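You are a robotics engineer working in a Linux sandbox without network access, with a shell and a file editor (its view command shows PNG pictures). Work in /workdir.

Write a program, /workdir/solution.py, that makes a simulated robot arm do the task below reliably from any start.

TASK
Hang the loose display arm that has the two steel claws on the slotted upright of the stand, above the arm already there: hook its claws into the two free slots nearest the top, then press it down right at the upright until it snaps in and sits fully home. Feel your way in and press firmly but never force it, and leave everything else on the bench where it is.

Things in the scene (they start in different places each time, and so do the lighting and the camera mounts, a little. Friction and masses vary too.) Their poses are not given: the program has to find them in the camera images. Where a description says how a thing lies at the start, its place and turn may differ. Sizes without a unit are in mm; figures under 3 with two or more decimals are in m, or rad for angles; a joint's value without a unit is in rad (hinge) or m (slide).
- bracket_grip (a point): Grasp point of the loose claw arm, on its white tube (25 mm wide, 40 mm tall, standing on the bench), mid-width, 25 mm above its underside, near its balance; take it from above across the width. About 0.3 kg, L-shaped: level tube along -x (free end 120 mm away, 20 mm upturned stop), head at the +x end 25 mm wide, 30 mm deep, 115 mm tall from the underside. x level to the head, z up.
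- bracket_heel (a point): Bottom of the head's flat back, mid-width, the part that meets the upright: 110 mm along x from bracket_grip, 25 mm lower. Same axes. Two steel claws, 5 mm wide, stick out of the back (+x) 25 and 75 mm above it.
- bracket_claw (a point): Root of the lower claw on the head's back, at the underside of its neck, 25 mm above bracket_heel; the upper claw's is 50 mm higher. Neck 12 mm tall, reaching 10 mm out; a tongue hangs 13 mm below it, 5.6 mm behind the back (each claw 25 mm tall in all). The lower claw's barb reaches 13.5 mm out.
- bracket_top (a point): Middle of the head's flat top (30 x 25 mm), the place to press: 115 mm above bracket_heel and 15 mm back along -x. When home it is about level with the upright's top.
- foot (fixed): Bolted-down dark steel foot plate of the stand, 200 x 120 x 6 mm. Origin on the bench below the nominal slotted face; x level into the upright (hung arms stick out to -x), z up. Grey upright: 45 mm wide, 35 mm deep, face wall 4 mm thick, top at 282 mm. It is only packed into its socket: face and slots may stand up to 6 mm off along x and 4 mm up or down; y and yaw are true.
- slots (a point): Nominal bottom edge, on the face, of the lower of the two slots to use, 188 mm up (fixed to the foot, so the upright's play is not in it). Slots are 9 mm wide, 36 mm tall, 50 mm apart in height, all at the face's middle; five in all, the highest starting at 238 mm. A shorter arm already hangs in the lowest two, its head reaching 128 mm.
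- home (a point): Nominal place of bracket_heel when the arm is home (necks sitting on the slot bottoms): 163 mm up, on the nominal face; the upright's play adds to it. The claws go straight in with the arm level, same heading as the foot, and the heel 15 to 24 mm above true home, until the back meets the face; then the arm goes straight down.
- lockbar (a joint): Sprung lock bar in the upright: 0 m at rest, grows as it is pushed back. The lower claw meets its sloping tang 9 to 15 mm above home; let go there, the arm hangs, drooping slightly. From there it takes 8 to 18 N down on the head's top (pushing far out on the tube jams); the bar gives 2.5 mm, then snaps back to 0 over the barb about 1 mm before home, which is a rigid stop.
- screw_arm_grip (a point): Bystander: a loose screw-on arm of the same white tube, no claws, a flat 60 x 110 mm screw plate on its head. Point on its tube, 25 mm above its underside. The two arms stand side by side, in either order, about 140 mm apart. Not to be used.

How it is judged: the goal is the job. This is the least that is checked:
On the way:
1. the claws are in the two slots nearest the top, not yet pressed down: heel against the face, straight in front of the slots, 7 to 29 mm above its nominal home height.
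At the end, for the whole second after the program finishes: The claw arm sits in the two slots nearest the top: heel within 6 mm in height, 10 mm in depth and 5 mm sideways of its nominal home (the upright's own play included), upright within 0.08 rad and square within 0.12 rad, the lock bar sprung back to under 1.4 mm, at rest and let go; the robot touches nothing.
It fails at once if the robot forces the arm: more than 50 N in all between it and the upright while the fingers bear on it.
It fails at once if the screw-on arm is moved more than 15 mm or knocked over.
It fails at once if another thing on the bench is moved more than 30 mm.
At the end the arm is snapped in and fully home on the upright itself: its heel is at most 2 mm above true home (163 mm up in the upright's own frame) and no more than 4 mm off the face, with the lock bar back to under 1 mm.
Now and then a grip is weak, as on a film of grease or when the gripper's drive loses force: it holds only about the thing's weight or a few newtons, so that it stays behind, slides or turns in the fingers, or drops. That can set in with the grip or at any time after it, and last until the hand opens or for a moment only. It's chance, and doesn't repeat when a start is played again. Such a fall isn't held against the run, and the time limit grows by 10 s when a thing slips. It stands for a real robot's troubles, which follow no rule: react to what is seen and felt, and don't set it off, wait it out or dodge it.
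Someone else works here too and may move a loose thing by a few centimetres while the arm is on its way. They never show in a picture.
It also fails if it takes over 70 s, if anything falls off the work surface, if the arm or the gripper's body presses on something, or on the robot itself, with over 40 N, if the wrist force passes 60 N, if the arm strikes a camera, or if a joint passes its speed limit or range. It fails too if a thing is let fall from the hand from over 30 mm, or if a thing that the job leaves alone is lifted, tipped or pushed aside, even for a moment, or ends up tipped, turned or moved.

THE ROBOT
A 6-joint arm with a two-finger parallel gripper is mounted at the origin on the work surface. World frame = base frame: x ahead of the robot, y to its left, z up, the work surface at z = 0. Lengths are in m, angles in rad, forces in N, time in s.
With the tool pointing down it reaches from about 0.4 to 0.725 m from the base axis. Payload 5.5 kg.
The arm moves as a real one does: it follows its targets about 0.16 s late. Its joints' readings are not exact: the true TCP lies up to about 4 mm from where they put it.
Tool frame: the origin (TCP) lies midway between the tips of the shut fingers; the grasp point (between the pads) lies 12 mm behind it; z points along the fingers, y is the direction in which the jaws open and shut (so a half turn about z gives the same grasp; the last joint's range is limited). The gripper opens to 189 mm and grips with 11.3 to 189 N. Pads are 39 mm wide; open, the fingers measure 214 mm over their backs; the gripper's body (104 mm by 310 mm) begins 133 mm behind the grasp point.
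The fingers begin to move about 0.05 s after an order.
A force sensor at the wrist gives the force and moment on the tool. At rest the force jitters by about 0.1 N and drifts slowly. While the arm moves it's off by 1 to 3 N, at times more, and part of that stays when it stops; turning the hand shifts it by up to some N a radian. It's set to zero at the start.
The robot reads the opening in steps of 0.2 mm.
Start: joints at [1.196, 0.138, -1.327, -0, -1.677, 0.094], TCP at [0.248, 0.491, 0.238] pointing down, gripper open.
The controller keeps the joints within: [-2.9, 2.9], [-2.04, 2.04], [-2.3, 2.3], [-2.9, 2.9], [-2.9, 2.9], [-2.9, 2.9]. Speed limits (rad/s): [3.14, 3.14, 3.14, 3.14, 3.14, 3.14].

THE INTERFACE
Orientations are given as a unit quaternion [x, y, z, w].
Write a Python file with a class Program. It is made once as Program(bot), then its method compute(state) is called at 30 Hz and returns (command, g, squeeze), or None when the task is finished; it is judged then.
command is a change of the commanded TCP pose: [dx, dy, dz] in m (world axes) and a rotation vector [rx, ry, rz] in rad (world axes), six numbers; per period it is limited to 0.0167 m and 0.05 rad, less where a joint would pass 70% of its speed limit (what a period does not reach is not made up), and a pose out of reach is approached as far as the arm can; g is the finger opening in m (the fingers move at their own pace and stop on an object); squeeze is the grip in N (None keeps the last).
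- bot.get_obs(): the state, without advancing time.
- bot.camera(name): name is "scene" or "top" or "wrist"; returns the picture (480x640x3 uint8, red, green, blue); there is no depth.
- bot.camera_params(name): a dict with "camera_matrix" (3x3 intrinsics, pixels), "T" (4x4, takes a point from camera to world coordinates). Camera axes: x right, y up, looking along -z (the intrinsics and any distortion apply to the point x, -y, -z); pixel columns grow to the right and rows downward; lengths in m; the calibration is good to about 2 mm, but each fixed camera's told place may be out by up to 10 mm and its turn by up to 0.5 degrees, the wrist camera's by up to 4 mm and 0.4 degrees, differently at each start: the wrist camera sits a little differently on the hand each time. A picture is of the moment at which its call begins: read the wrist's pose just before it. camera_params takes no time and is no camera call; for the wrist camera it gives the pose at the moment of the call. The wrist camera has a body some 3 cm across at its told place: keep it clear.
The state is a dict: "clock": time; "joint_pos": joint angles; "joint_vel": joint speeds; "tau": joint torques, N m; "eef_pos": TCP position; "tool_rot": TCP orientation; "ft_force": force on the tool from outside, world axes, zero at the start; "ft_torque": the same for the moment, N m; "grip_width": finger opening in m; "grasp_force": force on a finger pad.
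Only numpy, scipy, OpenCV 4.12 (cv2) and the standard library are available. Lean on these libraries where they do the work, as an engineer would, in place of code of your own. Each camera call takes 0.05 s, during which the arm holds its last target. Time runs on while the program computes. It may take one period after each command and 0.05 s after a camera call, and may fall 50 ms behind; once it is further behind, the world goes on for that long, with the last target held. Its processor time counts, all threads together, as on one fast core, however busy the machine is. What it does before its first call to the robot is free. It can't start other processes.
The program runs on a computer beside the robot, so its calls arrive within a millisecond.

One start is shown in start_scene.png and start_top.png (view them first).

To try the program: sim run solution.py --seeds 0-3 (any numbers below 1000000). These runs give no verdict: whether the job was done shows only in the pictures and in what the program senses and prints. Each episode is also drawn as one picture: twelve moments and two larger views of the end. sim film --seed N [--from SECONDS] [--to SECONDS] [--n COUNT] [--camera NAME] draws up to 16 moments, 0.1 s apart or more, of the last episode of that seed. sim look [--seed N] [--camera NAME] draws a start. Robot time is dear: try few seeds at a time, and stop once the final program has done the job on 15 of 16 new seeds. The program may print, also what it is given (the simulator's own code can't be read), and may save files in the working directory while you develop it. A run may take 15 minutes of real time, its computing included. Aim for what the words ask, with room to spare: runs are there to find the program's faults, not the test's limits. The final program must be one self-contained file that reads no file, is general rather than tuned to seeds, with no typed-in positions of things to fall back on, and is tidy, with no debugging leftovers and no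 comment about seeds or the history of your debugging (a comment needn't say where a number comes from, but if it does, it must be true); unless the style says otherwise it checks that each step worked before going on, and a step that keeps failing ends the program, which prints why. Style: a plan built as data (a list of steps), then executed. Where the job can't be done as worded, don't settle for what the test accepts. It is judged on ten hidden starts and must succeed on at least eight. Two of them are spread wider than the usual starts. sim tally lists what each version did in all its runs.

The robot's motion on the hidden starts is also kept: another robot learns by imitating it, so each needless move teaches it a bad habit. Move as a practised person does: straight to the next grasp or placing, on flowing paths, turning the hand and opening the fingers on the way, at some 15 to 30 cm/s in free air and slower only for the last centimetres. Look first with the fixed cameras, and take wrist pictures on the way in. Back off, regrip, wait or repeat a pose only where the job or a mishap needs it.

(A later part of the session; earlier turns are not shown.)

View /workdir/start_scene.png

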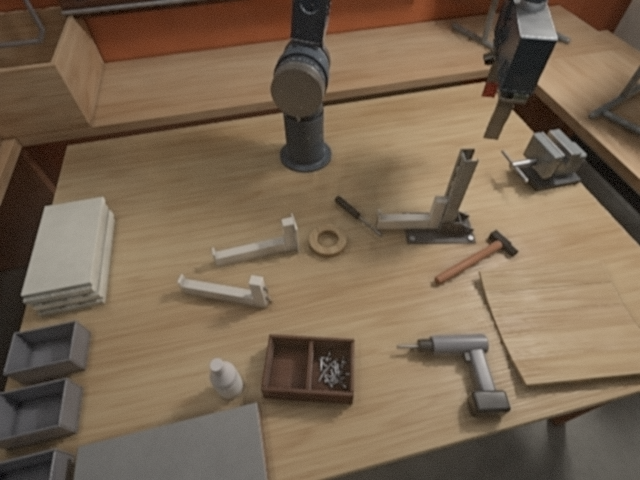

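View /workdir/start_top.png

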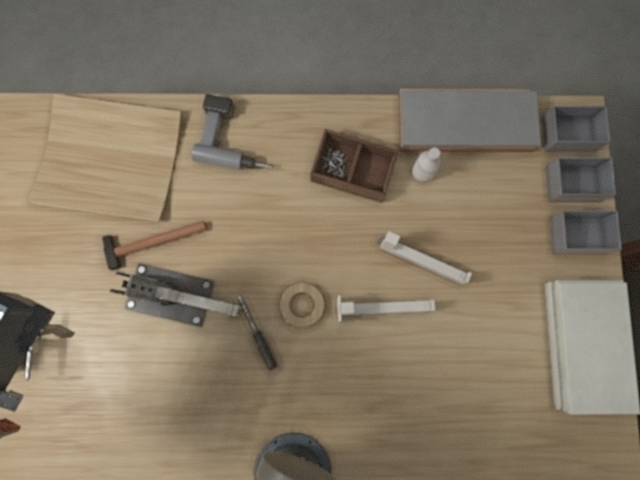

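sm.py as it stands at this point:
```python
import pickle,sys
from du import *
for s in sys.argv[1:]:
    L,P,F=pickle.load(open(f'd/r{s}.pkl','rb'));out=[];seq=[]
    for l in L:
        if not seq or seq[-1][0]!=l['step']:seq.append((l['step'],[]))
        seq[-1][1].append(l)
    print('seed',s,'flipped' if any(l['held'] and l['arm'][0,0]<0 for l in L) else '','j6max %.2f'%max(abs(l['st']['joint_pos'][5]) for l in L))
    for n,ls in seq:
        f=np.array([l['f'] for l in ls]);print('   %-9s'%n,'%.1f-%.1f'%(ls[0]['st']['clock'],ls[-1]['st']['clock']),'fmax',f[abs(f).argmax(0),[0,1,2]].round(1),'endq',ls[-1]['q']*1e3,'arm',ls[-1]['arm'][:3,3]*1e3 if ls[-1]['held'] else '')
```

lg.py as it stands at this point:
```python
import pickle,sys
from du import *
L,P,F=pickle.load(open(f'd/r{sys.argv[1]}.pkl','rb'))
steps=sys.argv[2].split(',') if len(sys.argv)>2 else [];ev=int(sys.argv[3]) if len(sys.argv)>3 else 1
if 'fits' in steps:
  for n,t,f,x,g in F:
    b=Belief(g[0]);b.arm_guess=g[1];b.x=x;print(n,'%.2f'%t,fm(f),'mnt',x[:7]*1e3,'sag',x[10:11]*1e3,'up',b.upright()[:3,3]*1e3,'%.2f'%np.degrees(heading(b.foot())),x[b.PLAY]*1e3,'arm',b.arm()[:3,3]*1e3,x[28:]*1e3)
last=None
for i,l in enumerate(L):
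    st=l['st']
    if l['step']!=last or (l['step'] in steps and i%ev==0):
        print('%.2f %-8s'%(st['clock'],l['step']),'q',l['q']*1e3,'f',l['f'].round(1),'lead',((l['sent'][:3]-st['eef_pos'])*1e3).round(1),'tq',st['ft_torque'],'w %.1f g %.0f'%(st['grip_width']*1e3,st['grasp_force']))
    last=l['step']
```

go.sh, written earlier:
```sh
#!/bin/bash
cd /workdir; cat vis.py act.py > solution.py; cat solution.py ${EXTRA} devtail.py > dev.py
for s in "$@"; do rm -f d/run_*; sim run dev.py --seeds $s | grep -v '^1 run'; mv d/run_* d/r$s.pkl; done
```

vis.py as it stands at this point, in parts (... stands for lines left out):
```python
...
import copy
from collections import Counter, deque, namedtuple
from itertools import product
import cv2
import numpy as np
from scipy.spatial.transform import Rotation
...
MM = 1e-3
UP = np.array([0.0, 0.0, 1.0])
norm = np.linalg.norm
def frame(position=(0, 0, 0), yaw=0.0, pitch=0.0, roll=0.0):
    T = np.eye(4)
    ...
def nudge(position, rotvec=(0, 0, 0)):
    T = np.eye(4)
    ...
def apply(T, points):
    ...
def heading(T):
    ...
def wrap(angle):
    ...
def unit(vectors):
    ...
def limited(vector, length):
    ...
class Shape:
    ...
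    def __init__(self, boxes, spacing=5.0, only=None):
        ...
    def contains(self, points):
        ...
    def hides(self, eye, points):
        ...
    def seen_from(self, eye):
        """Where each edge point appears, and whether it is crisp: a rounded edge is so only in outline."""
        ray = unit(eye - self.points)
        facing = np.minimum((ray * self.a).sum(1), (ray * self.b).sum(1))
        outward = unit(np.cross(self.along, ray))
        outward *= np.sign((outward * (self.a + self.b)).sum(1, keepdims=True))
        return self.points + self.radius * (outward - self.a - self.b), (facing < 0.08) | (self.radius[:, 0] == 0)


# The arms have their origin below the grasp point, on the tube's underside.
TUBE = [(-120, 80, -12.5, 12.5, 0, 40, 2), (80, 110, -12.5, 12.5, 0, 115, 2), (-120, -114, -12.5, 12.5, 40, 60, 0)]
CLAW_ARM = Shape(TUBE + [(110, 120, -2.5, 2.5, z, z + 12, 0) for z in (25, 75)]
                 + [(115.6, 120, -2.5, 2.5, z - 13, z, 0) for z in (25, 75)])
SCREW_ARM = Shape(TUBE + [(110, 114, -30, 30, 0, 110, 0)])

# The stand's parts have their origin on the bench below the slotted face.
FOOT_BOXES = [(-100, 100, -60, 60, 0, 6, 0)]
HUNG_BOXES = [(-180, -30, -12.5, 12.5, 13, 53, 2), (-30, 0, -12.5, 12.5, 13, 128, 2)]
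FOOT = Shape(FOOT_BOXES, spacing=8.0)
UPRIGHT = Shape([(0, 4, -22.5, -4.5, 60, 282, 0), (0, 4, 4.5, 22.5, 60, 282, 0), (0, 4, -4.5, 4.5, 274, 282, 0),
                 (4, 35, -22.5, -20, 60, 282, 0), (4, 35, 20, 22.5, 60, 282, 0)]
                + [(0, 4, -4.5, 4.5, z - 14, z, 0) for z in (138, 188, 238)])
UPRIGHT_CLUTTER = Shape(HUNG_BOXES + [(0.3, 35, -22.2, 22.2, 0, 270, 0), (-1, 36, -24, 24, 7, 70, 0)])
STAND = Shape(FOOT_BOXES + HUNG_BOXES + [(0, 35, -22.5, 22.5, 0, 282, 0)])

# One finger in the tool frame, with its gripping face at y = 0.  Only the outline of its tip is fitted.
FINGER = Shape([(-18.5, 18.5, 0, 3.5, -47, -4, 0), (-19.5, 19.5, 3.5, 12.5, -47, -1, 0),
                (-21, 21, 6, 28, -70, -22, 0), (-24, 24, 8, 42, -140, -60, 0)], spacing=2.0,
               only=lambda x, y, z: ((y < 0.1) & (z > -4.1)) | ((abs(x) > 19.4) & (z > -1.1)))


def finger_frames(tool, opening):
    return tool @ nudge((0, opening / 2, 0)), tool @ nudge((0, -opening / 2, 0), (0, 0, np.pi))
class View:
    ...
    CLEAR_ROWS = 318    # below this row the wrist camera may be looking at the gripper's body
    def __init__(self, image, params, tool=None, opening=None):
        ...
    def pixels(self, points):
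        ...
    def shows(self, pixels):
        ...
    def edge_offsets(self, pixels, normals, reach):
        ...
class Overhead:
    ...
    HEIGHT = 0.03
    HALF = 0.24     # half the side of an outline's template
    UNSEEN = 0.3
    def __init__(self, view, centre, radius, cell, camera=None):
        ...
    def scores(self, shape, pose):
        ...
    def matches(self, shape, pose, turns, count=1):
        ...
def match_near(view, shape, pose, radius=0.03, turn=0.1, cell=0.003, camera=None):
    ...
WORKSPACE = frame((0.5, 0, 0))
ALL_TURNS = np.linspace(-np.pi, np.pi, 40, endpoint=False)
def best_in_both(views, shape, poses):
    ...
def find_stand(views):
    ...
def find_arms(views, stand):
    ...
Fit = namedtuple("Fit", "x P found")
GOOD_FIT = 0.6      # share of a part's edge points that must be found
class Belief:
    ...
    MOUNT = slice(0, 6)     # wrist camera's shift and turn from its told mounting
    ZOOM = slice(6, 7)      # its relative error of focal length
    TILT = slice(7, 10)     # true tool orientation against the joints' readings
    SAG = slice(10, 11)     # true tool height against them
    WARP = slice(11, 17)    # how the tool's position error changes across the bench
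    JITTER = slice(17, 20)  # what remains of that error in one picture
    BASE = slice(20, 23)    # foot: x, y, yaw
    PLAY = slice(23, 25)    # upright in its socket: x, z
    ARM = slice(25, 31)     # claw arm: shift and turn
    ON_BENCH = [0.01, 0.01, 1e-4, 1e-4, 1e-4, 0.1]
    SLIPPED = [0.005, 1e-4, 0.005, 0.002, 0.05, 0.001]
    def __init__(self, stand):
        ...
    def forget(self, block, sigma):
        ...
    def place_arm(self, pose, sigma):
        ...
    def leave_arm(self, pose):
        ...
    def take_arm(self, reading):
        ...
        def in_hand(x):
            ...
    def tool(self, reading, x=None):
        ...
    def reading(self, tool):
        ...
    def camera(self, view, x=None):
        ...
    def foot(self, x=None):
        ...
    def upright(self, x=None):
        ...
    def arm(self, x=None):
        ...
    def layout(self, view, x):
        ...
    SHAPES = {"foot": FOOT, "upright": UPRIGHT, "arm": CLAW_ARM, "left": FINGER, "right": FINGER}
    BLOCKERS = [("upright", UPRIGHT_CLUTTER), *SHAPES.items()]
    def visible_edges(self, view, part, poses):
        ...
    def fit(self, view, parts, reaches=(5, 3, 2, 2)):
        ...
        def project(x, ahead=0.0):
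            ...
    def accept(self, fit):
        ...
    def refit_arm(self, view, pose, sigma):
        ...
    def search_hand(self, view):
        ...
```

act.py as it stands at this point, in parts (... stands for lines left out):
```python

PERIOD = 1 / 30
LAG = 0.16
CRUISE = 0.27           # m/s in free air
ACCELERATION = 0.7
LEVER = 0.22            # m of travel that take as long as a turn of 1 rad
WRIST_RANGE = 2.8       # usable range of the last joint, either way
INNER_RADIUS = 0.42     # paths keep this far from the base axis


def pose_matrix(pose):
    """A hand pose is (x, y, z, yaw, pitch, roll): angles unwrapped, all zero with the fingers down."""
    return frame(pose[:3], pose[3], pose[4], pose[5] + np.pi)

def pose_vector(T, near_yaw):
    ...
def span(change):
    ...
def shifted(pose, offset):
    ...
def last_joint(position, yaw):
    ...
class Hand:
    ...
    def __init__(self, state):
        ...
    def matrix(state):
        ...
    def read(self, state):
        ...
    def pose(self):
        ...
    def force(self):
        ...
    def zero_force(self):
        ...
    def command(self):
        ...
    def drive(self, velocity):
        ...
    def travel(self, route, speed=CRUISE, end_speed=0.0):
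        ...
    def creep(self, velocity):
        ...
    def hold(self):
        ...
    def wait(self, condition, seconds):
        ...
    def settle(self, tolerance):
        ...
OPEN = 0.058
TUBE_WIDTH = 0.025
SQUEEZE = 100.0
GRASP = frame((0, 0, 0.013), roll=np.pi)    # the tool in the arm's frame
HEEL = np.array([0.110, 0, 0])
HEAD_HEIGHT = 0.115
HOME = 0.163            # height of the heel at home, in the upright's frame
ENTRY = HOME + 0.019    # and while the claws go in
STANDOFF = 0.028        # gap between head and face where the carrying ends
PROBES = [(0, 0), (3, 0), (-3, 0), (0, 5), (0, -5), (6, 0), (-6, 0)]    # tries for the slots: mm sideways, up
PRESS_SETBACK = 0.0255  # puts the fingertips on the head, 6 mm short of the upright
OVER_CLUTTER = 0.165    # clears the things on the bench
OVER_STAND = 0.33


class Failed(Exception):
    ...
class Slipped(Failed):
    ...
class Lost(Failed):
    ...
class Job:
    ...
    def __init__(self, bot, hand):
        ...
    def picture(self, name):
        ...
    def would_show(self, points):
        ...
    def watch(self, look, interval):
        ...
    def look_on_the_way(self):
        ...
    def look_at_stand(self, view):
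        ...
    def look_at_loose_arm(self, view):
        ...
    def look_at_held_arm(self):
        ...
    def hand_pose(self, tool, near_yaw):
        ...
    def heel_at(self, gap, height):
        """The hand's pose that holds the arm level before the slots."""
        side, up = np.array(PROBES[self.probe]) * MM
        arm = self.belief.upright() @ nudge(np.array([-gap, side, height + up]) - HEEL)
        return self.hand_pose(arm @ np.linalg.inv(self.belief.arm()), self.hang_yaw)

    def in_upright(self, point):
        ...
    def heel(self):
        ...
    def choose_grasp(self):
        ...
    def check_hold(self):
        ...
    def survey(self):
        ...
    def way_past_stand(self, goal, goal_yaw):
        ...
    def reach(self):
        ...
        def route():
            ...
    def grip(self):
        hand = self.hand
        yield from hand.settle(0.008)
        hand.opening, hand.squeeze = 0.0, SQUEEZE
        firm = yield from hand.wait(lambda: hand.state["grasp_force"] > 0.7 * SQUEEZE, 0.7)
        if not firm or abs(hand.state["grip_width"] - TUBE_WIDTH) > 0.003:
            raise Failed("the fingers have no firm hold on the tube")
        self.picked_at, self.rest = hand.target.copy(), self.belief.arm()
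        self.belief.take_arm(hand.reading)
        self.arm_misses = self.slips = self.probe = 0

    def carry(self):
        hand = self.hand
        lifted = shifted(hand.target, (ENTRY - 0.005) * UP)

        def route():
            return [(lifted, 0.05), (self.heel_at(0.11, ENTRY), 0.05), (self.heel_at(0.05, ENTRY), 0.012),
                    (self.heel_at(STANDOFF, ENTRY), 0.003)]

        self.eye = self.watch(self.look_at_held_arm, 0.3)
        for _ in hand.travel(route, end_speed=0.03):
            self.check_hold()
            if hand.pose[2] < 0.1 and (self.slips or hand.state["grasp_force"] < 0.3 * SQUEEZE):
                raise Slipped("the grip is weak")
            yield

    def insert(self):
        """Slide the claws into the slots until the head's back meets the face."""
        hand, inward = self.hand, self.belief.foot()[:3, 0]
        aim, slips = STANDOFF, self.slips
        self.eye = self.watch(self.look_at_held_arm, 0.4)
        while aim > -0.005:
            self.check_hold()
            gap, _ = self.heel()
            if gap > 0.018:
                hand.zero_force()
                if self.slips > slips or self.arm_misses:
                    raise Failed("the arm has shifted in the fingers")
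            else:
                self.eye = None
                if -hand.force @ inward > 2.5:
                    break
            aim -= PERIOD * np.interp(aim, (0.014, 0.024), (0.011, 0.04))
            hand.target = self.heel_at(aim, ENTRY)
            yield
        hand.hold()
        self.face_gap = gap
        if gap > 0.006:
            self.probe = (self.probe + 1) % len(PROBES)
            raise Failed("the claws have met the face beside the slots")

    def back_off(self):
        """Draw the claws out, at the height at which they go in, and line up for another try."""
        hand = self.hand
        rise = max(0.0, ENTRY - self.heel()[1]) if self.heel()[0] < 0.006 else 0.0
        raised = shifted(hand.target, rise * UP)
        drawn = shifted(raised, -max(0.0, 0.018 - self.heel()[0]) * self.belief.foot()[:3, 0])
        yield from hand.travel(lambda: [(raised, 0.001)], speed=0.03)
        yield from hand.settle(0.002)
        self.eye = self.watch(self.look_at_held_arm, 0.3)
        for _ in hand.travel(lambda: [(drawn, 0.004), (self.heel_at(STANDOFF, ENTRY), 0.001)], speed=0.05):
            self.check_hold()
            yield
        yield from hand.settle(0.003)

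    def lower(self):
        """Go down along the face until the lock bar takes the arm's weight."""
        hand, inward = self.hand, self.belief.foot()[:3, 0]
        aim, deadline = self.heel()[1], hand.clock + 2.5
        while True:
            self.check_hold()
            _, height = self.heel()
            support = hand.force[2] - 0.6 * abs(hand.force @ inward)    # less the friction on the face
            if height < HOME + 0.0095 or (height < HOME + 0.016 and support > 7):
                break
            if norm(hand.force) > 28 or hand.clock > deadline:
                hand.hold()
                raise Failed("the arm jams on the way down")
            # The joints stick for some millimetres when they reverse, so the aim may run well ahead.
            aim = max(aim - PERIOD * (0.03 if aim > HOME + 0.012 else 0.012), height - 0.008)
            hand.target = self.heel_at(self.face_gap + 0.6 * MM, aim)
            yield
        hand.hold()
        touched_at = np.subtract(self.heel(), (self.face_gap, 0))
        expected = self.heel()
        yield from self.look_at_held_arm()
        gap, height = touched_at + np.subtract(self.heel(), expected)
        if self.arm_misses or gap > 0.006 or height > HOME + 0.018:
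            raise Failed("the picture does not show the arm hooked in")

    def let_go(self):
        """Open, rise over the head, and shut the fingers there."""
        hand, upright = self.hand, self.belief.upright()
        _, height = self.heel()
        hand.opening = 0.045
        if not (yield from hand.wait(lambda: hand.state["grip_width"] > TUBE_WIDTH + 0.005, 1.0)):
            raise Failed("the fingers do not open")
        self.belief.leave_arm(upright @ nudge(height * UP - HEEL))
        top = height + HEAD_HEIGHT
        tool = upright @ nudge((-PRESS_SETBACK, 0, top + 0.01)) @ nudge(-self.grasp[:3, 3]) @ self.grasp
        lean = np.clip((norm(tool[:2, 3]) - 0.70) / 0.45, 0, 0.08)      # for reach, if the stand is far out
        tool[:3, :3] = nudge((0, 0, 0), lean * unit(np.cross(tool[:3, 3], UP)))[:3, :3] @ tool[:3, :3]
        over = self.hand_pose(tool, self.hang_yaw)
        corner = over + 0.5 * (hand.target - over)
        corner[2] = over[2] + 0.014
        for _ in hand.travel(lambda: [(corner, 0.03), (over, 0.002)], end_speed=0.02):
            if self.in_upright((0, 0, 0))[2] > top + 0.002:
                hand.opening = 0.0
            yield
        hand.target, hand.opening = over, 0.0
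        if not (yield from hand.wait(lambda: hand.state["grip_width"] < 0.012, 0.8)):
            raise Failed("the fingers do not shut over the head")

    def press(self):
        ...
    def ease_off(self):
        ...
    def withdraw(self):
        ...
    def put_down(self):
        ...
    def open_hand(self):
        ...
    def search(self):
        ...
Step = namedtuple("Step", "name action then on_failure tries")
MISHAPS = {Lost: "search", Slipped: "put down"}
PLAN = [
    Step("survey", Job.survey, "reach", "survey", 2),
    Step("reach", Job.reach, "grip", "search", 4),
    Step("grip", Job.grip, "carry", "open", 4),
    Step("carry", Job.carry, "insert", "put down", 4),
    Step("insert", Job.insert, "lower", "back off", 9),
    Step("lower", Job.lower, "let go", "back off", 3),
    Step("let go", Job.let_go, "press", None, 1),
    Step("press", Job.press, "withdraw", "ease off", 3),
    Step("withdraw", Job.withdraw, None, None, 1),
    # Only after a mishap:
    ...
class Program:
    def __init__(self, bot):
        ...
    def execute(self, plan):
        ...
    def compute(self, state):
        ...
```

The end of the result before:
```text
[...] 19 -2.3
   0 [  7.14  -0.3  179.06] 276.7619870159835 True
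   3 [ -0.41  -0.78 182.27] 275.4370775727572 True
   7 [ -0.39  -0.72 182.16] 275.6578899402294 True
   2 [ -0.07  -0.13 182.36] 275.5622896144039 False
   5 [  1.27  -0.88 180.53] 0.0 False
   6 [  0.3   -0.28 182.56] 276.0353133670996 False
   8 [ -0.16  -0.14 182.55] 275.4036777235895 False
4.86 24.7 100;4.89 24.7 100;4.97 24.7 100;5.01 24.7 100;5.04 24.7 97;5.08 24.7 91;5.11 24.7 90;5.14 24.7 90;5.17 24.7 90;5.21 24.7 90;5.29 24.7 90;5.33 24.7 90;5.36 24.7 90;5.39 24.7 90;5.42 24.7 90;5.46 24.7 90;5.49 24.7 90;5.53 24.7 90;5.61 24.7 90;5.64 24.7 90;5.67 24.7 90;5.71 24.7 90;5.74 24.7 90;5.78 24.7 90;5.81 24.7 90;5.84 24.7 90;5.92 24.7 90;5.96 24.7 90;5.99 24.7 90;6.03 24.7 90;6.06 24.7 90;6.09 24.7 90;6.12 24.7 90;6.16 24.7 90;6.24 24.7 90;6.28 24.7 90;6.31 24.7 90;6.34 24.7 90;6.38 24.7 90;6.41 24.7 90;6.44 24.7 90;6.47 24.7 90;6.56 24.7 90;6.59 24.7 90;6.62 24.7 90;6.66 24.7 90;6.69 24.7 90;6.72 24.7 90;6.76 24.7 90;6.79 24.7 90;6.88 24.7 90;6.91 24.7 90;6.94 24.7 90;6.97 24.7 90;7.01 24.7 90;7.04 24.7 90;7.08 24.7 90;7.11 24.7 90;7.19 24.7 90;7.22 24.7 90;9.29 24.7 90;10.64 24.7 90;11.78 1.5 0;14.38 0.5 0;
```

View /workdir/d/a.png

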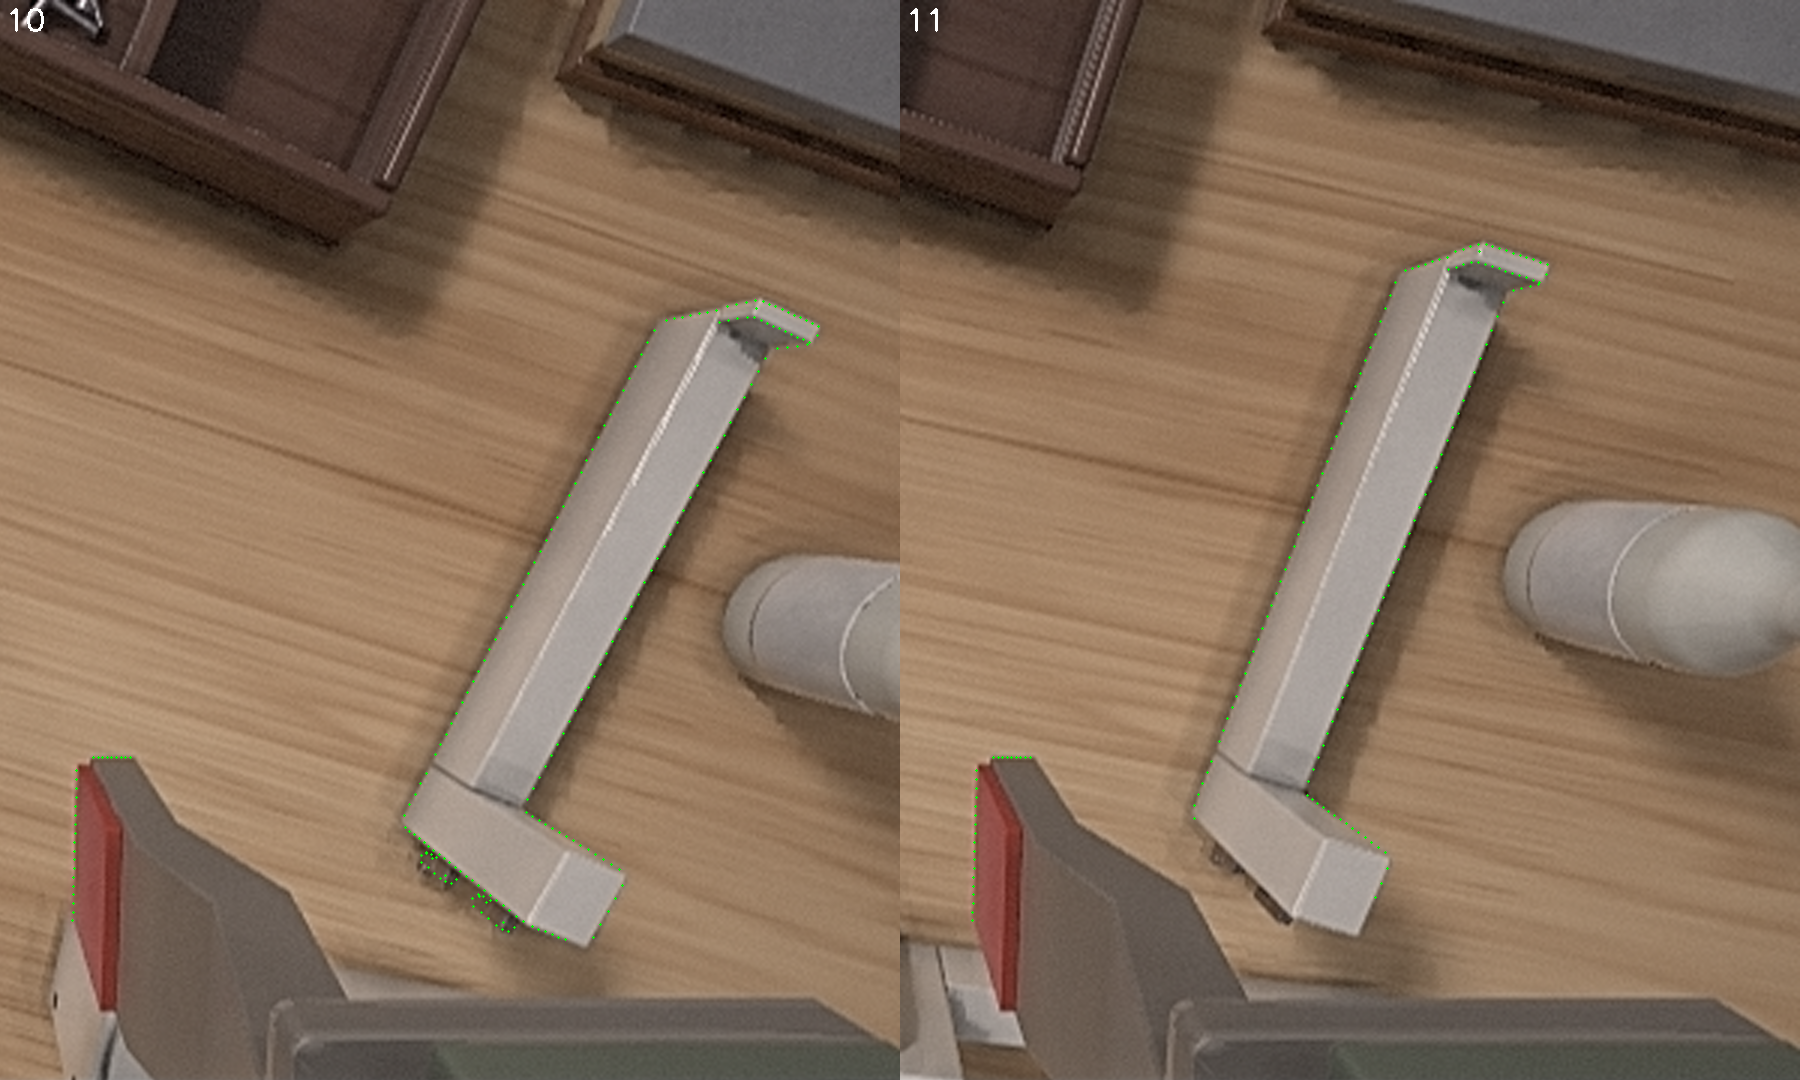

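```bash
cd /workdir; python3 - <<'E'
s=open('vis.py').read()
s=s.replace("(-19.5, 19.5, 3.5, 12.5, -47, -1, 0)","(-18.8, 18.8, 3.5, 12.5, -47, -2.3, 0)").replace("((abs(x) > 19.4) & (z > -1.1))","((abs(x) > 18.7) & (z > -2.4))")
open('vis.py','w').write(s)
s=open('act.py').read()
s=s.replace("ENTRY = HOME + 0.019 ","ENTRY = HOME + 0.018 ")
s=s.replace("STANDOFF = 0.028        # gap between head and face where the carrying ends\n","STANDOFF = 0.06         # gap between heel and face where the carrying ends\nCLEARANCE = 0.0005      # and while the arm goes down; the tongues allow 1.6 mm\n")
s=s.replace("INNER_RADIUS = 0.42 ","HAND_LENGTH = 0.49      # from the wrist's centre to the fingertips\nINNER_RADIUS = 0.42 ")
s=s.replace('''        """The hand's pose that holds the arm level before the slots."""
        side, up = np.array(PROBES[self.probe]) * MM
        arm = self.belief.upright() @ nudge(np.array([-gap, side, height + up]) - HEEL)
''','''        """The hand's pose that puts the heel before the slots.  The way in is a slight, sinking swing
        about the wrist that ends level at the face.  No joint then has to reverse for the way down,
        which would make it stick and throw the arm some millimetres off its line."""
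        side, up = np.array(PROBES[self.probe]) * MM
        swing = np.clip(gap, 0, STANDOFF)
        heel = frame((-gap, side, height + up + 0.1 * swing), pitch=swing / HAND_LENGTH)
        arm = self.belief.upright() @ heel @ nudge(-HEEL)
''')
s=s.replace('''            return [(lifted, 0.05), (self.heel_at(0.11, ENTRY), 0.05), (self.heel_at(0.05, ENTRY), 0.012),
                    (self.heel_at(STANDOFF, ENTRY), 0.003)]
''','''            return [(lifted, 0.05), (self.heel_at(0.12, ENTRY), 0.05), (self.heel_at(STANDOFF, ENTRY), 0.005)]
''').replace('''hand.travel(route, end_speed=0.03):
            self.check_hold()
            if hand.pose[2] < 0.1 and (self.slips or hand.state["grasp_force"] < 0.3 * SQUEEZE):''','''hand.travel(route, end_speed=0.08):
            self.check_hold()
            if hand.pose[2] < 0.1 and (self.slips or hand.state["grasp_force"] < 0.93 * SQUEEZE):''').replace('> 0.7 * SQUEEZE, 0.7)','> 0.97 * SQUEEZE, 0.7)')
a=s.index("    def insert(self):");b=s.index("    def let_go(self):")
s=s[:a]+'''    def insert(self):
        """Slide the claws into the slots until the head's back is at the face, by sight or by touch."""
        hand, inward = self.hand, self.belief.foot()[:3, 0]
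        aim, slips, deadline = STANDOFF, self.slips, hand.clock + 5
        self.eye = self.watch(self.look_at_held_arm, 0.3)
        while True:
            self.check_hold()
            gap, _ = self.heel()
            if gap > 0.018:
                hand.zero_force()
                if gap < 0.025 and (self.slips > slips or self.arm_misses):
                    raise Failed("the arm has shifted in the fingers")
            else:
                self.eye = None
                if -hand.force @ inward > 2.2:
                    self.face_gap = gap + 0.3 * MM
                    break
                if gap < self.face_gap + 0.6 * MM:
                    break
            if hand.clock > deadline:
                raise Failed("the hand does not get to the face")
            speed = np.interp(aim, (0.013, 0.022, STANDOFF), (0.012, 0.04, 0.09))
            aim = max(aim - speed * hand.dt, self.face_gap)
            hand.target = self.heel_at(aim, ENTRY)
            yield
        if gap > 0.006:
            hand.hold()
            self.probe, self.face_gap = (self.probe + 1) % len(PROBES), CLEARANCE
            raise Failed("the claws have met the face beside the slots")

    def back_off(self):
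        """Draw the claws out, at the height at which they go in, and line up for another try."""
        hand = self.hand
        gap, _ = self.heel()
        if gap < 0.006:
            yield from hand.travel(lambda: [(self.heel_at(max(gap, 0.001), ENTRY + 0.002), 0.001)], speed=0.03)
            yield from hand.settle(0.002)
        drawn = shifted(hand.target, -max(0.0, 0.02 - gap) * self.belief.foot()[:3, 0])
        self.eye = self.watch(self.look_at_held_arm, 0.3)
        for _ in hand.travel(lambda: [(drawn, 0.005), (self.heel_at(STANDOFF, ENTRY), 0.003)], speed=0.08):
            self.check_hold()
            yield

    def lower(self):
        """Go down along the face until the lock bar takes the arm's weight."""
        hand, inward = self.hand, self.belief.foot()[:3, 0]
        aim, deadline = ENTRY, hand.clock + 3
        while True:
            self.check_hold()
            _, height = self.heel()
            push = -hand.force @ inward
            support = hand.force[2] - 0.5 * abs(push)       # less the friction on the face
            if height < HOME + 0.0095 or (height < HOME + 0.016 and support > 6 and push > 3):
                break
            if norm(hand.force) > 28 or hand.clock > deadline:
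                hand.hold()
                raise Failed("the arm jams on the way down")
            if support > 4 and push < 3 and height > HOME + 0.0115:     # the tongues stand on the slots' bottoms
                aim, self.face_gap = height, max(self.face_gap - 0.005 * PERIOD, -0.004)
            else:
                aim = max(aim - 0.016 * PERIOD, height - 0.008)
            hand.target = self.heel_at(self.face_gap, aim)
            yield
        hand.hold()
        yield from self.look_at_held_arm()
        arm = np.linalg.solve(self.belief.upright(), self.belief.tool(hand.reading)) @ self.belief.arm()
        x, _, z = apply(arm, HEEL + 0.065 * UP)     # at the upper claw's tongue
        if self.arm_misses or -x > self.face_gap + 0.0025 or z - 0.065 > HOME + 0.016 + PROBES[self.probe][1] * MM:
            self.face_gap -= 0.5 * MM
            raise Failed("the picture does not show the arm hooked in")

'''+s[b:]
s=s.replace("self.arm_misses = self.slips = self.probe = 0\n","self.arm_misses = self.slips = self.probe = 0\n        self.face_gap = CLEARANCE\n")
open('act.py','w').write(s)
E
./go.sh 2 5 6 0 | grep -v drawn; python3 sm.py 2 5 6 0 | grep -v 'survey\|end  '; python3 lg.py 5 insert,lower 2 | cut -c1-100
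```

```text
seed 2: ran (16.04 s, 0.34 s of it while the program computed)
  peaks (forces smoothed over 0.04 s; joint_speed as a share of its limit): {'wrist_N': 14.02, 'joint_speed': 0.25}; upsets: ['bracket was moved 19 mm at 4.2 s']
  printed:
    The claw arm is snapped in and home.
seed 5: ran (14.81 s, 0.46 s of it while the program computed)
  peaks (forces smoothed over 0.04 s; joint_speed as a share of its limit): {'wrist_N': 15.51, 'joint_speed': 0.25}
  printed:
    The claw arm is snapped in and home.
seed 6: ran (18.01 s, 0.47 s of it while the program computed)
  peaks (forces smoothed over 0.04 s; joint_speed as a share of its limit): {'wrist_N': 22.72, 'joint_speed': 0.36}
  printed:
    The claw arm is snapped in and home.
seed 0: ran (16.49 s, 0.41 s of it while the program computed)
  peaks (forces smoothed over 0.04 s; joint_speed as a share of its limit): {'wrist_N': 16.56, 'joint_speed': 0.59}
  printed:
    The claw arm is snapped in and home.
seed 2  j6max 1.90
   reach     0.5-5.4 fmax [-3.7  5.3 -4.4] endq [-561.37 -233.47   19.71] arm 
   grip      5.4-5.6 fmax [ 0.7 -2.   1.2] endq [-561.79 -234.21   15.68] arm 
   carry     5.6-8.3 fmax [ 5.3  3.5 -9.9] endq [-91.36  -6.33 185.63] arm [-0.93  0.03 14.02]
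   insert    8.4-10.5 fmax [ 2.   1.6 -0.9] endq [ -1.35  -0.03 181.48] arm [-0.98  0.02 13.94]
   lower     10.5-11.2 fmax [-1.   0.6  1.4] endq [ -0.37  -0.01 172.43] arm [-0.98  0.02 13.94]
   let go    11.3-12.4 fmax [-4.4 -1.8  6.4] endq [-38.18   1.04 300.35] arm 
   press     12.4-14.1 fmax [2.3 0.8 9.8] endq [-25.16  -0.12 275.51] arm 
   withdraw  14.2-14.6 fmax [-2.6  1.4 14.8] endq [-25.35   0.11 298.35] arm 
seed 5  j6max 1.06
   reach     0.6-4.8 fmax [-4.9 -3.3 -5.3] endq [-450.08 -121.44   21.96] arm 
   grip      4.8-5.1 fmax [ 2.7  1.3 -0.9] endq [-450.08 -121.29   16.68] arm 
   carry     5.1-7.2 fmax [  4.9  -5.5 -10.2] endq [-93.97 -10.37 183.55] arm [-2.64  0.01 14.14]
   insert    7.2-9.4 fmax [-2.7 -0.8  0.9] endq [ -1.2    0.05 181.65] arm [-3.99  0.02 13.43]
   lower     9.4-10.1 fmax [-5.6  0.6  5.1] endq [ -0.32   0.14 172.34] arm [-3.99  0.02 13.43]
   let go    10.2-11.2 fmax [-5.9 -1.7  6.7] endq [-42.13   0.21 301.82] arm 
   press     11.3-12.9 fmax [ 2.1  1.4 10.5] endq [-25.48  -0.   275.93] arm 
   withdraw  12.9-13.4 fmax [-3.4  1.9 17. ] endq [-25.68   0.22 300.05] arm 
seed 6  j6max 1.76
   reach     0.7-5.8 fmax [-7.3  3.6 -4.9] endq [-490.32  -29.24   16.54] arm 
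   grip      5.9-6.1 fmax [-3.   1.3 -0.4] endq [-490.21  -28.77   11.55] arm 
   carry     6.1-10.3 fmax [-5.5  4.1 -9.5] endq [-100.11  -11.77  186.02] arm [ 0.24  0.1  13.94]
   insert    10.3-12.4 fmax [5.1 1.  1.6] endq [ -1.16   0.03 181.47] arm [ 0.23  0.1  13.74]
   lower     12.5-13.2 fmax [-5.3 -0.4  4.2] endq [ -0.26   0.1  172.41] arm [ 0.23  0.1  13.74]
   let go    13.2-14.3 fmax [-5.8 -2.6  6. ] endq [-39.87   0.68 300.87] arm 
   press     14.3-16.1 fmax [-2.5  2.4 19.3] endq [-25.33  -0.21 275.66] arm 
   withdraw  16.1-16.6 fmax [-3.4  3.2 23.3] endq [-25.47   0.12 298.42] arm 
seed 0 flipped j6max 2.32
   reach     0.6-5.4 fmax [-4.8 -4.4  4.7] endq [-561.12 -221.99   17.4 ] arm 
   grip      5.5-5.7 fmax [-0.4 -1.5 -0.8] endq [-561.27 -221.91   12.85] arm 
   carry     5.7-8.9 fmax [-8.2 -6.4 -9.6] endq [-92.74   0.95 183.76] arm [-0.84  0.04 14.61]
   insert    8.9-11.0 fmax [-1.4  1.4  1.9] endq [ -1.2    0.08 181.34] arm [-0.76  0.05 14.38]
   lower     11.1-11.8 fmax [-5.5  0.6  4.9] endq [ -0.32   0.15 172.17] arm [-0.76  0.05 14.38]
   let go    11.9-13.0 fmax [-5.9  1.   5.9] endq [-40.42   0.55 301.62] arm 
   press     13.0-14.6 fmax [-2.2  1.1 11.7] endq [-25.39  -0.07 276.08] arm 
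   withdraw  14.6-15.1 fmax [-3.4  1.8 17.7] endq [-25.66   0.23 298.7 ] arm 
0.00 survey   q [206.43 227.74 238.03] f [0. 0. 0.] lead [0. 0. 0.] tq [-0.01 -0.   -0.  ] w 188.5 g
0.64 reach    q [206.43 227.74 238.03] f [-0.1 -0.1 -0. ] lead [ 1.4 -3.5  2.7] tq [-0.01 -0.   -0. 
4.81 grip     q [-450.1  -121.43   20.55] f [ 0.1 -0.3 -0.9] lead [-0.3 -0.4 -4.7] tq [ 0.01 -0.03 -
5.09 carry    q [-370.72 -196.93    2.16] f [0.1 1.4 7.9] lead [-0.2 -0.3  0.4] tq [0.16 0.68 0.  ] 
7.24 insert   q [-88.39  -8.36 183.59] f [ 0.  -0.6  0.3] lead [ 0.4 31.5  3. ] tq [ 0.6  -0.11  0. 
7.36 insert   q [-71.33  -2.8  183.73] f [ 2.6  0.3 -0.3] lead [ 2.3 21.9  0.1] tq [ 0.89 -0.04 -0.0
7.42 insert   q [-65.2   -1.35 184.13] f [ 0.5 -0.   0.2] lead [ 2.9 20.4 -1.8] tq [ 0.8  -0.12  0. 
7.49 insert   q [-60.23  -0.26 184.45] f [-1.7 -0.2  0.4] lead [ 3.5 19.7 -3.2] tq [ 0.3   0.05 -0.0
7.56 insert   q [-52.78   0.11 184.54] f [ 0.5  0.  -0.1] lead [ 3.2 16.4 -3.3] tq [ 0.56 -0.08  0. 
7.67 insert   q [-42.26  -0.28 184.74] f [ 1.1  0.  -0.8] lead [ 1.9 11.9 -3.3] tq [ 0.52 -0.09  0. 
7.74 insert   q [-38.3   -0.41 184.85] f [-0.8  0.1 -0.2] lead [ 1.6 11.3 -3.6] tq [ 0.21 -0.01 -0. 
7.81 insert   q [-33.63  -0.74 185.05] f [ 0.1 -0.   0.2] lead [ 1.   9.8 -3.8] tq [ 0.31 -0.04 -0. 
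7.88 insert   q [-29.12  -1.14 185.28] f [-0.1 -0.3 -0. ] lead [ 0.3  8.2 -4. ] tq [ 0.29 -0.04  0. 
7.99 insert   q [-22.7   -1.89 185.85] f [ 0.7 -0.3 -0.2] lead [-0.9  5.4 -4.3] tq [ 0.29 -0.05  0.0
8.06 insert   q [-20.31  -2.14 186.02] f [-0.2  0.1  0.3] lead [-1.3  4.7 -4.5] tq [ 0.1   0.02 -0. 
8.12 insert   q [-17.77  -2.3  185.91] f [ 0.3 -0.7 -0.1] lead [-1.7  3.5 -4.2] tq [ 0.21 -0.12 -0. 
8.19 insert   q [-15.95  -1.76 184.95] f [-0.1  0.1 -0.4] lead [-1.3  2.7 -3.2] tq [ 0.16 -0.    0. 
8.26 insert   q [-14.65  -1.19 184.  ] f [ 0.4  0.3 -0.1] lead [-0.8  2.2 -2.3] tq [ 0.13  0.   -0. 
8.32 insert   q [-13.64  -0.76 183.25] f [0.  0.4 0. ] lead [-0.5  1.9 -1.6] tq [ 0.12 -0.01 -0.  ] 
8.39 insert   q [-12.78  -0.45 182.7 ] f [-0.2  0.1 -0.4] lead [-0.2  1.8 -1.1] tq [ 0.09 -0.01  0.0
8.46 insert   q [-12.    -0.25 182.36] f [ 0.   0.2 -0.7] lead [ 0.   1.8 -0.8] tq [ 0.1  -0.01  0.0
8.53 insert   q [-11.2   -0.15 182.35] f [-0.2  0.2 -0.2] lead [ 0.1  1.8 -0.9] tq [ 0.08 -0.01  0.0
8.59 insert   q [-10.4   -0.11 182.36] f [0.1 0.4 0.2] lead [ 0.2  1.8 -0.9] tq [ 0.07 -0.01  0.01] 
8.66 insert   q [ -9.6   -0.07 182.36] f [-0.1  0.5 -0.1] lead [ 0.2  1.8 -1. ] tq [0.06 0.01 0.01] 
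8.72 insert   q [ -8.8   -0.04 182.33] f [-0.2 -0.1 -0.3] lead [ 0.2  1.8 -1. ] tq [ 0.05 -0.    0. 
8.79 insert   q [ -8.    -0.02 182.29] f [-0.4  0.2  0.1] lead [ 0.2  1.8 -1.1] tq [0.05 0.01 0.  ] 
8.86 insert   q [ -7.2   -0.   182.23] f [-0.4  0.5 -0.2] lead [ 0.3  1.8 -1.1] tq [0.02 0.01 0.01] 
8.93 insert   q [ -6.4    0.   182.16] f [-0.4  0.3  0.1] lead [ 0.3  1.8 -1.1] tq [0.02 0.01 0.01] 
8.99 insert   q [ -5.6    0.01 182.08] f [-0.6  0.4  0.1] lead [ 0.3  1.8 -1.1] tq [0.01 0.01 0.01] 
9.06 insert   q [ -4.8    0.02 182.01] f [-0.2  0.4  0. ] lead [ 0.3  1.8 -1.1] tq [0.02 0.01 0.  ] 
9.12 insert   q [ -3.99   0.03 181.93] f [-0.   0.4  0.2] lead [ 0.3  1.8 -1.1] tq [ 0.02  0.01 -0. 
9.19 insert   q [ -3.19   0.04 181.85] f [-0.2  0.2  0.3] lead [ 0.3  1.8 -1.1] tq [0.   0.01 0.01] 
9.26 insert   q [ -2.39   0.04 181.77] f [-0.5  0.2  0.2] lead [ 0.3  1.8 -1.1] tq [-0.01  0.02  0.0
9.32 insert   q [ -1.58   0.04 181.69] f [ 0.1 -0.2  0.5] lead [ 0.2  1.  -0.9] tq [-0.02  0.02  0.0
9.39 lower    q [ -0.88   0.05 181.62] f [-0.3  0.3  0.1] lead [ 0.1  0.4 -1.2] tq [-0.    0.02  0.0
9.46 lower    q [ -0.51   0.05 181.55] f [0.  0.4 0.4] lead [ 0.  -0.  -2.1] tq [-0.02  0.02 -0.  ] 
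9.53 lower    q [ -0.33   0.03 181.19] f [-0.4  0.4  0.4] lead [-0.  -0.2 -2.8] tq [-0.02  0.02  0.0
9.59 lower    q [ -0.24   0.03 180.47] f [-0.6  0.4  0.5] lead [-0.1 -0.3 -3.1] tq [-0.03  0.02  0.0
9.66 lower    q [ -0.2    0.04 179.53] f [-0.4  0.3  0.5] lead [-0.1 -0.3 -3.2] tq [-0.02  0.01  0.0
9.72 lower    q [ -0.2    0.05 178.51] f [-0.  -0.1  0. ] lead [-0.  -0.3 -3.2] tq [-0.02  0.01  0. 
9.79 lower    q [ -0.2    0.06 177.46] f [-0.3  0.   0.1] lead [-0.  -0.3 -3.3] tq [-0.02  0.01  0.0
9.86 lower    q [ -0.2    0.06 176.41] f [-0.4  0.1  0.5] lead [-0.  -0.3 -3.3] tq [-0.08  0.02  0. 
9.93 lower    q [ -0.26   0.1  175.38] f [-2.6  0.1  2.7] lead [ 0.  -0.2 -3.3] tq [-0.55  0.06 -0.0
9.99 lower    q [ -0.34   0.17 174.42] f [-5.3  0.   4.8] lead [ 0.1 -0.2 -3.5] tq [-0.98  0.12 -0.0
10.06 lower    q [ -0.34   0.17 173.41] f [-5.6  0.1  4.8] lead [ 0.1 -0.2 -3.5] tq [-1.01  0.19  0.
10.12 lower    q [ -0.32   0.14 172.34] f [-5.5  0.2  5. ] lead [0. 0. 0.] tq [-1.04  0.19  0.01] w 
10.21 let go   q [ -0.53   0.   171.23] f [-5.9  0.1  4.7] lead [-0.   0.   1.2] tq [-1.1   0.17  0.
11.28 press    q [-39.37   0.81 300.96] f [ 0.7 -0.1 -1.6] lead [ 3.1 13.4 -5.4] tq [ 0.13 -0.03  0.
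12.91 withdraw q [-25.47  -0.02 275.88] f [-2.4  1.5 13.6] lead [0.  0.  1.2] tq [-0.4   0.53  0.03]
13.41 end      q [-25.6    0.14 301.34] f [-0.1  0.3  0.2] lead [0.2 0.1 2.7] tq [-0.01  0.    0.01]
```

```bash
cd /workdir; python3 lg.py 5 fits | sed 's/mnt.*sag//' | cut -c1-170 | sed -n '8,32p'; python3 lg.py 5 carry | awk '{print $NF}' | tr '\n' ' '; python3 lg.py 6 press | cut -c1-70 | tail -44;  for s in 0 2 5; do python3 lg.py $s press | awk '/press/{gsub(/[][]/," "); printf "%.1f:%s ", $6-278,$10}' ; echo; done
```

```text
9 2.92 {'arm': 0.71}  [0.77] up [446.94 255.75  -2.01] 80.12 [ 5.28 -2.01] arm [ 488.97 -209.07   -0.  ] [ -0.     0.   -41.67]
10 3.14 {'arm': 0.83}  [0.87] up [446.99 255.82  -1.93] 80.12 [ 5.25 -1.93] arm [ 489.02 -208.83   -0.  ] [ -0.     0.   -41.71]
11 3.39 {'arm': 0.87}  [0.93] up [447.02 255.89  -1.88] 80.12 [ 5.22 -1.88] arm [ 489.05 -208.75   -0.  ] [ -0.     0.   -41.45]
12 3.64 {'arm': 0.92}  [0.98] up [447.16 256.07  -1.88] 80.13 [ 5.16 -1.88] arm [ 489.19 -208.46   -0.  ] [ -0.     0.   -41.89]
13 3.89 {'arm': 0.76}  [1.03] up [447.24 256.12  -1.87] 80.14 [ 5.16 -1.87] arm [ 489.4  -208.52   -0.  ] [ -0.    0.  -40.9]
14 4.14 {'arm': 0.78}  [0.99] up [447.19 256.32  -1.95] 80.12 [ 5.12 -1.95] arm [ 489.36 -208.39   -0.  ] [ -0.     0.   -39.35]
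15 4.39 {'arm': 0.83}  [1.02] up [447.18 256.37  -1.94] 80.12 [ 5.11 -1.94] arm [ 489.32 -208.32   -0.  ] [ -0.    -0.   -39.98]
16 4.64 {'arm': 0.89}  [0.94] up [447.17 256.37  -2.01] 80.12 [ 5.11 -2.01] arm [ 489.3  -208.31    0.  ] [ -0.  -0. -40.]
18 5.21 {'arm': 0.95}  [0.79] up [444.88 258.22  -2.13] 80.20 [ 5.13 -2.13] arm [-0.26  0.01 14.38] [ 0.83 -1.4  -0.13]
19 5.53 {'arm': 0.89}  [0.76] up [444.84 258.15  -2.18] 80.22 [ 5.14 -2.18] arm [-0.19  0.01 14.34] [ 0.89 -2.08 -0.2 ]
20 5.84 {'arm': 0.94}  [0.74] up [444.76 258.14  -2.17] 80.22 [ 5.15 -2.17] arm [-0.22  0.01 14.26] [ 0.64 -2.64 -0.2 ]
21 6.16 {'arm': 0.89, 'foot': 1.0}  [0.8] up [445.   259.16  -2.05] 80.25 [ 5.44 -2.05] arm [ 0.06  0.01 13.98] [-0.06 -2.28 -0.16]
22 6.47 {'arm': 0.95, 'foot': 0.97}  [1.21] up [444.55 259.01  -2.17] 80.25 [ 5.45 -2.17] arm [-0.47 -0.   14.43] [ 0.02 -2.62 -0.15]
23 6.79 {'arm': 0.95, 'foot': 0.67}  [1.26] up [443.85 258.31  -2.21] 80.21 [ 5.45 -2.21] arm [-1.45 -0.   14.51] [ 0.23 -3.01 -0.12]
24 7.11 {'arm': 0.9, 'foot': 0.82}  [0.89] up [443.05 257.39  -2.18] 80.21 [ 5.47 -2.18] arm [-2.64  0.01 14.14] [ 0.02 -2.73 -0.16]
25 7.36 {'arm': 0.87, 'foot': 0.73}  [0.75] up [442.62 256.95  -2.11] 80.22 [ 5.47 -2.11] arm [-3.34  0.01 13.97] [-0.14 -2.58 -0.17]
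26 7.67 {'arm': 0.95, 'foot': 1.0, 'upright': 0.8}  [0.5] up [442.27 256.58  -2.08] 80.24 [ 5.37 -2.08] arm [-3.85  0.02 13.64] [-0.16 -2.71 -0.17]
27 7.99 {'arm': 0.95, 'foot': 1.0, 'upright': 0.85}  [0.42] up [442.04 256.39  -2.13] 80.25 [ 5.33 -2.13] arm [-3.99  0.02 13.43] [-0.07 -2.75 -0.16]
28 10.21 {'arm': 0.94, 'foot': 1.0, 'upright': 0.7}  [0.33] up [441.82 256.28  -2.11] 80.27 [ 5.34 -2.11] arm [-4.33  0.02 13.23] [ 0.14 -3.27 -0.14]
0.00 survey   q [206.43 227.74 238.03] f [0. 0. 0.] lead [0. 0. 0.] tq [-0.01 -0.   -0.  ] w 188.5 g 0
0.64 reach    q [206.43 227.74 238.03] f [-0.1 -0.1 -0. ] lead [ 1.4 -3.5  2.7] tq [-0.01 -0.   -0.  ] w 188.5 g 0
4.81 grip     q [-450.1  -121.43   20.55] f [ 0.1 -0.3 -0.9] lead [-0.3 -0.4 -4.7] tq [ 0.01 -0.03 -0.  ] w 58.0 g 0
5.09 carry    q [-370.72 -196.93    2.16] f [0.1 1.4 7.9] lead [-0.2 -0.3  0.4] tq [0.16 0.68 0.  ] w 24.7 g 100
7.24 insert   q [-88.39  -8.36 183.59] f [ 0.  -0.6  0.3] lead [ 0.4 31.5  3. ] tq [ 0.6  -0.11  0.  ] w 24.7 g 100
9.39 lower    q [ -0.88   0.05 181.62] f [-0.3  0.3  0.1] lead [ 0.1  0.4 -1.2] tq [-0.    0.02  0.01] w 24.7 g 100
0 0 0 100 100 100 100 100 100 100 100 100 100 100 100 100 100 100 100 100 100 100 100 100 100 100 100 100 100 100 100 100 100 100 100 100 100 100 100 100 100 100 100 100 100 100 100 100 100 100 100 100 100 100 100 100 100 100 100 100 0 7 0 14.74 press    q [-24.63  -1.82 293.71] f [-0.1  0.3 -0.3] lead [-1.9 
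14.78 press    q [-24.71  -1.62 292.44] f [-0.2  0.4 -0.6] lead [-1.7 
14.81 press    q [-24.8   -1.42 291.16] f [-0.  -0.  -0.6] lead [-1.5 
14.84 press    q [-24.88  -1.22 289.88] f [ 0.   0.4 -0.9] lead [-1.3 
14.88 press    q [-24.96  -1.04 288.65] f [-0.   0.1 -0.8] lead [-1.1 
14.91 press    q [-25.04  -0.87 287.55] f [ 0.3  0.3 -1.4] lead [-0.9 
14.94 press    q [-25.11  -0.72 286.74] f [ 0.3  0.2 -1.3] lead [-0.8 
14.97 press    q [-25.16  -0.6  286.16] f [ 0.3  0.4 -0.8] lead [-0.6 
15.01 press    q [-25.2   -0.5  285.72] f [ 0.   0.1 -1. ] lead [-0.5 
15.04 press    q [-25.23  -0.43 285.35] f [ 0.   0.4 -0.6] lead [-0.4 
15.07 press    q [-25.25  -0.37 285.05] f [-0.1  0.2 -0.6] lead [-0.4 
15.11 press    q [-25.26  -0.32 284.75] f [ 0.3  0.4 -0.6] lead [-0.3 
15.14 press    q [-25.27  -0.28 284.47] f [ 0.1 -0.1 -0.2] lead [-0.3 
15.18 press    q [-25.28  -0.25 284.17] f [-0.   0.4 -0.7] lead [-0.3 
15.21 press    q [-25.3   -0.23 283.9 ] f [-0.8 -0.   2.8] lead [-0.2 
15.24 press    q [-25.31  -0.19 283.68] f [-0.2  0.3  0. ] lead [-0.2 
15.28 press    q [-25.32  -0.18 283.35] f [-0.5  0.1 -0.5] lead [-0.2 
15.31 press    q [-25.3   -0.19 282.99] f [-0.   0.3  0.8] lead [-0.2 
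15.34 press    q [-25.31  -0.17 282.64] f [-0.2  0.2  0.5] lead [-0.2 
15.38 press    q [-25.33  -0.15 282.3 ] f [-0.3  0.1  0.5] lead [-0.2 
15.41 press    q [-25.33  -0.14 281.94] f [ 0.1 -0.   0.7] lead [-0.1 
15.44 press    q [-25.34  -0.13 281.58] f [0.  0.3 0.2] lead [-0.1 -0.
15.47 press    q [-25.34  -0.12 281.22] f [-0.1  0.4  0.6] lead [-0.1 
15.51 press    q [-25.35  -0.12 280.86] f [-0.3 -0.   0.3] lead [-0.1 
15.54 press    q [-25.35  -0.12 280.49] f [-0.2  0.3  0.6] lead [-0.1 
15.57 press    q [-25.35  -0.11 280.12] f [-0.1  0.3  0.5] lead [-0.1 
15.61 press    q [-25.35  -0.11 279.76] f [-0.2  0.2  0.3] lead [-0.1 
15.64 press    q [-25.35  -0.1  279.39] f [-0.1  0.5  0.6] lead [-0.1 
15.68 press    q [-25.35  -0.1  279.02] f [-0.3 -0.1  0.5] lead [-0.1 
15.71 press    q [-25.35  -0.1  278.64] f [ 0.3  0.3 -0.4] lead [-0.1 
15.74 press    q [-25.36  -0.09 278.24] f [ 0.2  0.1 -0.3] lead [-0.1 
15.78 press    q [-25.36  -0.08 277.85] f [ 0.2  0.  -0.4] lead [-0.1 
15.81 press    q [-25.36  -0.07 277.47] f [ 0.   0.2 -0.6] lead [-0.1 
15.84 press    q [-25.36  -0.07 277.1 ] f [ 0.2  0.1 -0.8] lead [-0.1 
15.88 press    q [-25.37  -0.08 276.74] f [-0.2  0.3 -0.8] lead [-0.1 
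15.91 press    q [-25.36  -0.07 276.38] f [ 0.2 -0.1 -0.8] lead [-0.1 
15.94 press    q [-25.36  -0.07 276.02] f [ 0.1  0.5 -0.7] lead [-0.1 
15.97 press    q [-25.36  -0.12 275.82] f [-0.9  0.8  9.3] lead [-0.1 
16.01 press    q [-25.35  -0.14 275.79] f [-1.5  1.3 11.2] lead [-0.2 
16.04 press    q [-25.34  -0.16 275.74] f [-1.8  1.7 14.4] lead [-0.2 
16.07 press    q [-25.34  -0.19 275.7 ] f [-2.3  2.1 16.9] lead [-0.2 
16.11 press    q [-25.33  -0.21 275.66] f [-2.5  2.4 19.3] lead [-0.2 
16.14 withdraw q [-25.33  -0.23 275.63] f [-3.   2.5 21.4] lead [0.  0
16.61 end      q [-25.41  -0.01 300.02] f [-0.5  0.2 -0.4] lead [0.2 0
22.6:-1.1 21.6:-1. 20.7:-0.3 19.8:-0.3 18.9:0.1 18.2:-0.4 17.8:-0.3 17.6:-0.1 17.6:-0.1 17.6:0.2 17.6:0.4 17.4:1.9 16.7:0.6 15.6:0.1 14.4:-0.3 13.2:-0.8 11.9:-0.6 10.7:-0.7 9.6:-1.3 8.5:-1.1 7.6:-1.6 7.0:3.6 6.7:3.3 6.4:3.7 6.1:4.2 5.9:4.5 5.5:-0.6 5.1:1.3 4.8:1.5 4.4:1.8 4.1:1.9 3.8:1.5 3.4:1.7 3.1:1.6 2.7:1.6 2.4:1.9 2.1:2. 1.7:1.9 1.4:1.9 1.0:2.1 0.6:-0.5 0.1:-0.8 -0.3:-0.7 -0.7:-0.8 -1.0:-0.7 -1.4:-0.6 -1.7:-0.2 -1.9:10.1 -1.9:11.7 
21.5:-0.9 20.7:-0.9 19.9:-0.2 19.2:-0.1 18.4:-0.2 17.8:-0.8 17.3:-0.6 17.1:0.3 17.1:0.6 17.1:0.5 17.1:0.6 17.0:1.8 16.4:0.6 15.4:-0.1 14.1:-0.4 12.9:-0.9 11.5:-0.6 10.3:-1. 9.2:-1.9 8.4:-1.3 7.8:-0.9 7.5:5.8 7.5:7.3 7.3:7.6 7.1:7.4 6.9:7.5 6.6:8.1 6.2:7.9 5.9:8.1 5.6:8.2 5.3:8.2 4.9:1.2 4.4:3.9 4.1:4.9 3.7:4.9 3.5:5. 3.2:4.9 2.9:5.1 2.6:5.4 2.2:5.3 1.9:5.1 1.6:5.6 1.2:5.8 0.9:5.6 0.5:5.7 0.1:1. -0.5:-1. -1.1:-1.1 -1.6:-1.2 -2.0:-1. -2.3:-0.7 -2.5:8.5 -2.5:9.8 
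23.0:-1.6 22.1:-1.1 21.1:-0.4 20.2:-0.4 19.2:0.1 18.5:-0.4 18.0:-0.1 17.7:-0.2 17.6:0.1 17.6:0.2 17.6:0.4 17.5:2.3 16.9:0.7 16.0:-0.1 14.9:-0.9 13.7:-0.6 12.5:-1. 11.3:-0.5 10.2:-0.7 9.1:-1. 8.2:-1. 7.4:-0.6 6.8:-1.1 6.3:-0.9 6.0:4.1 5.9:5.7 5.7:6.1 5.4:0.1 5.0:1.5 4.6:2.4 4.3:2.8 3.9:2.9 3.6:3.1 3.3:3.4 3.0:3.9 2.7:3.8 2.3:4.3 2.0:4.3 1.6:4.2 1.3:4.8 0.9:4.9 0.6:0.9 0.0:-0.7 -0.5:-1.1 -0.9:-0.7 -1.3:-0.4 -1.7:-0.4 -2.0:5.8 -2.1:10.5
```

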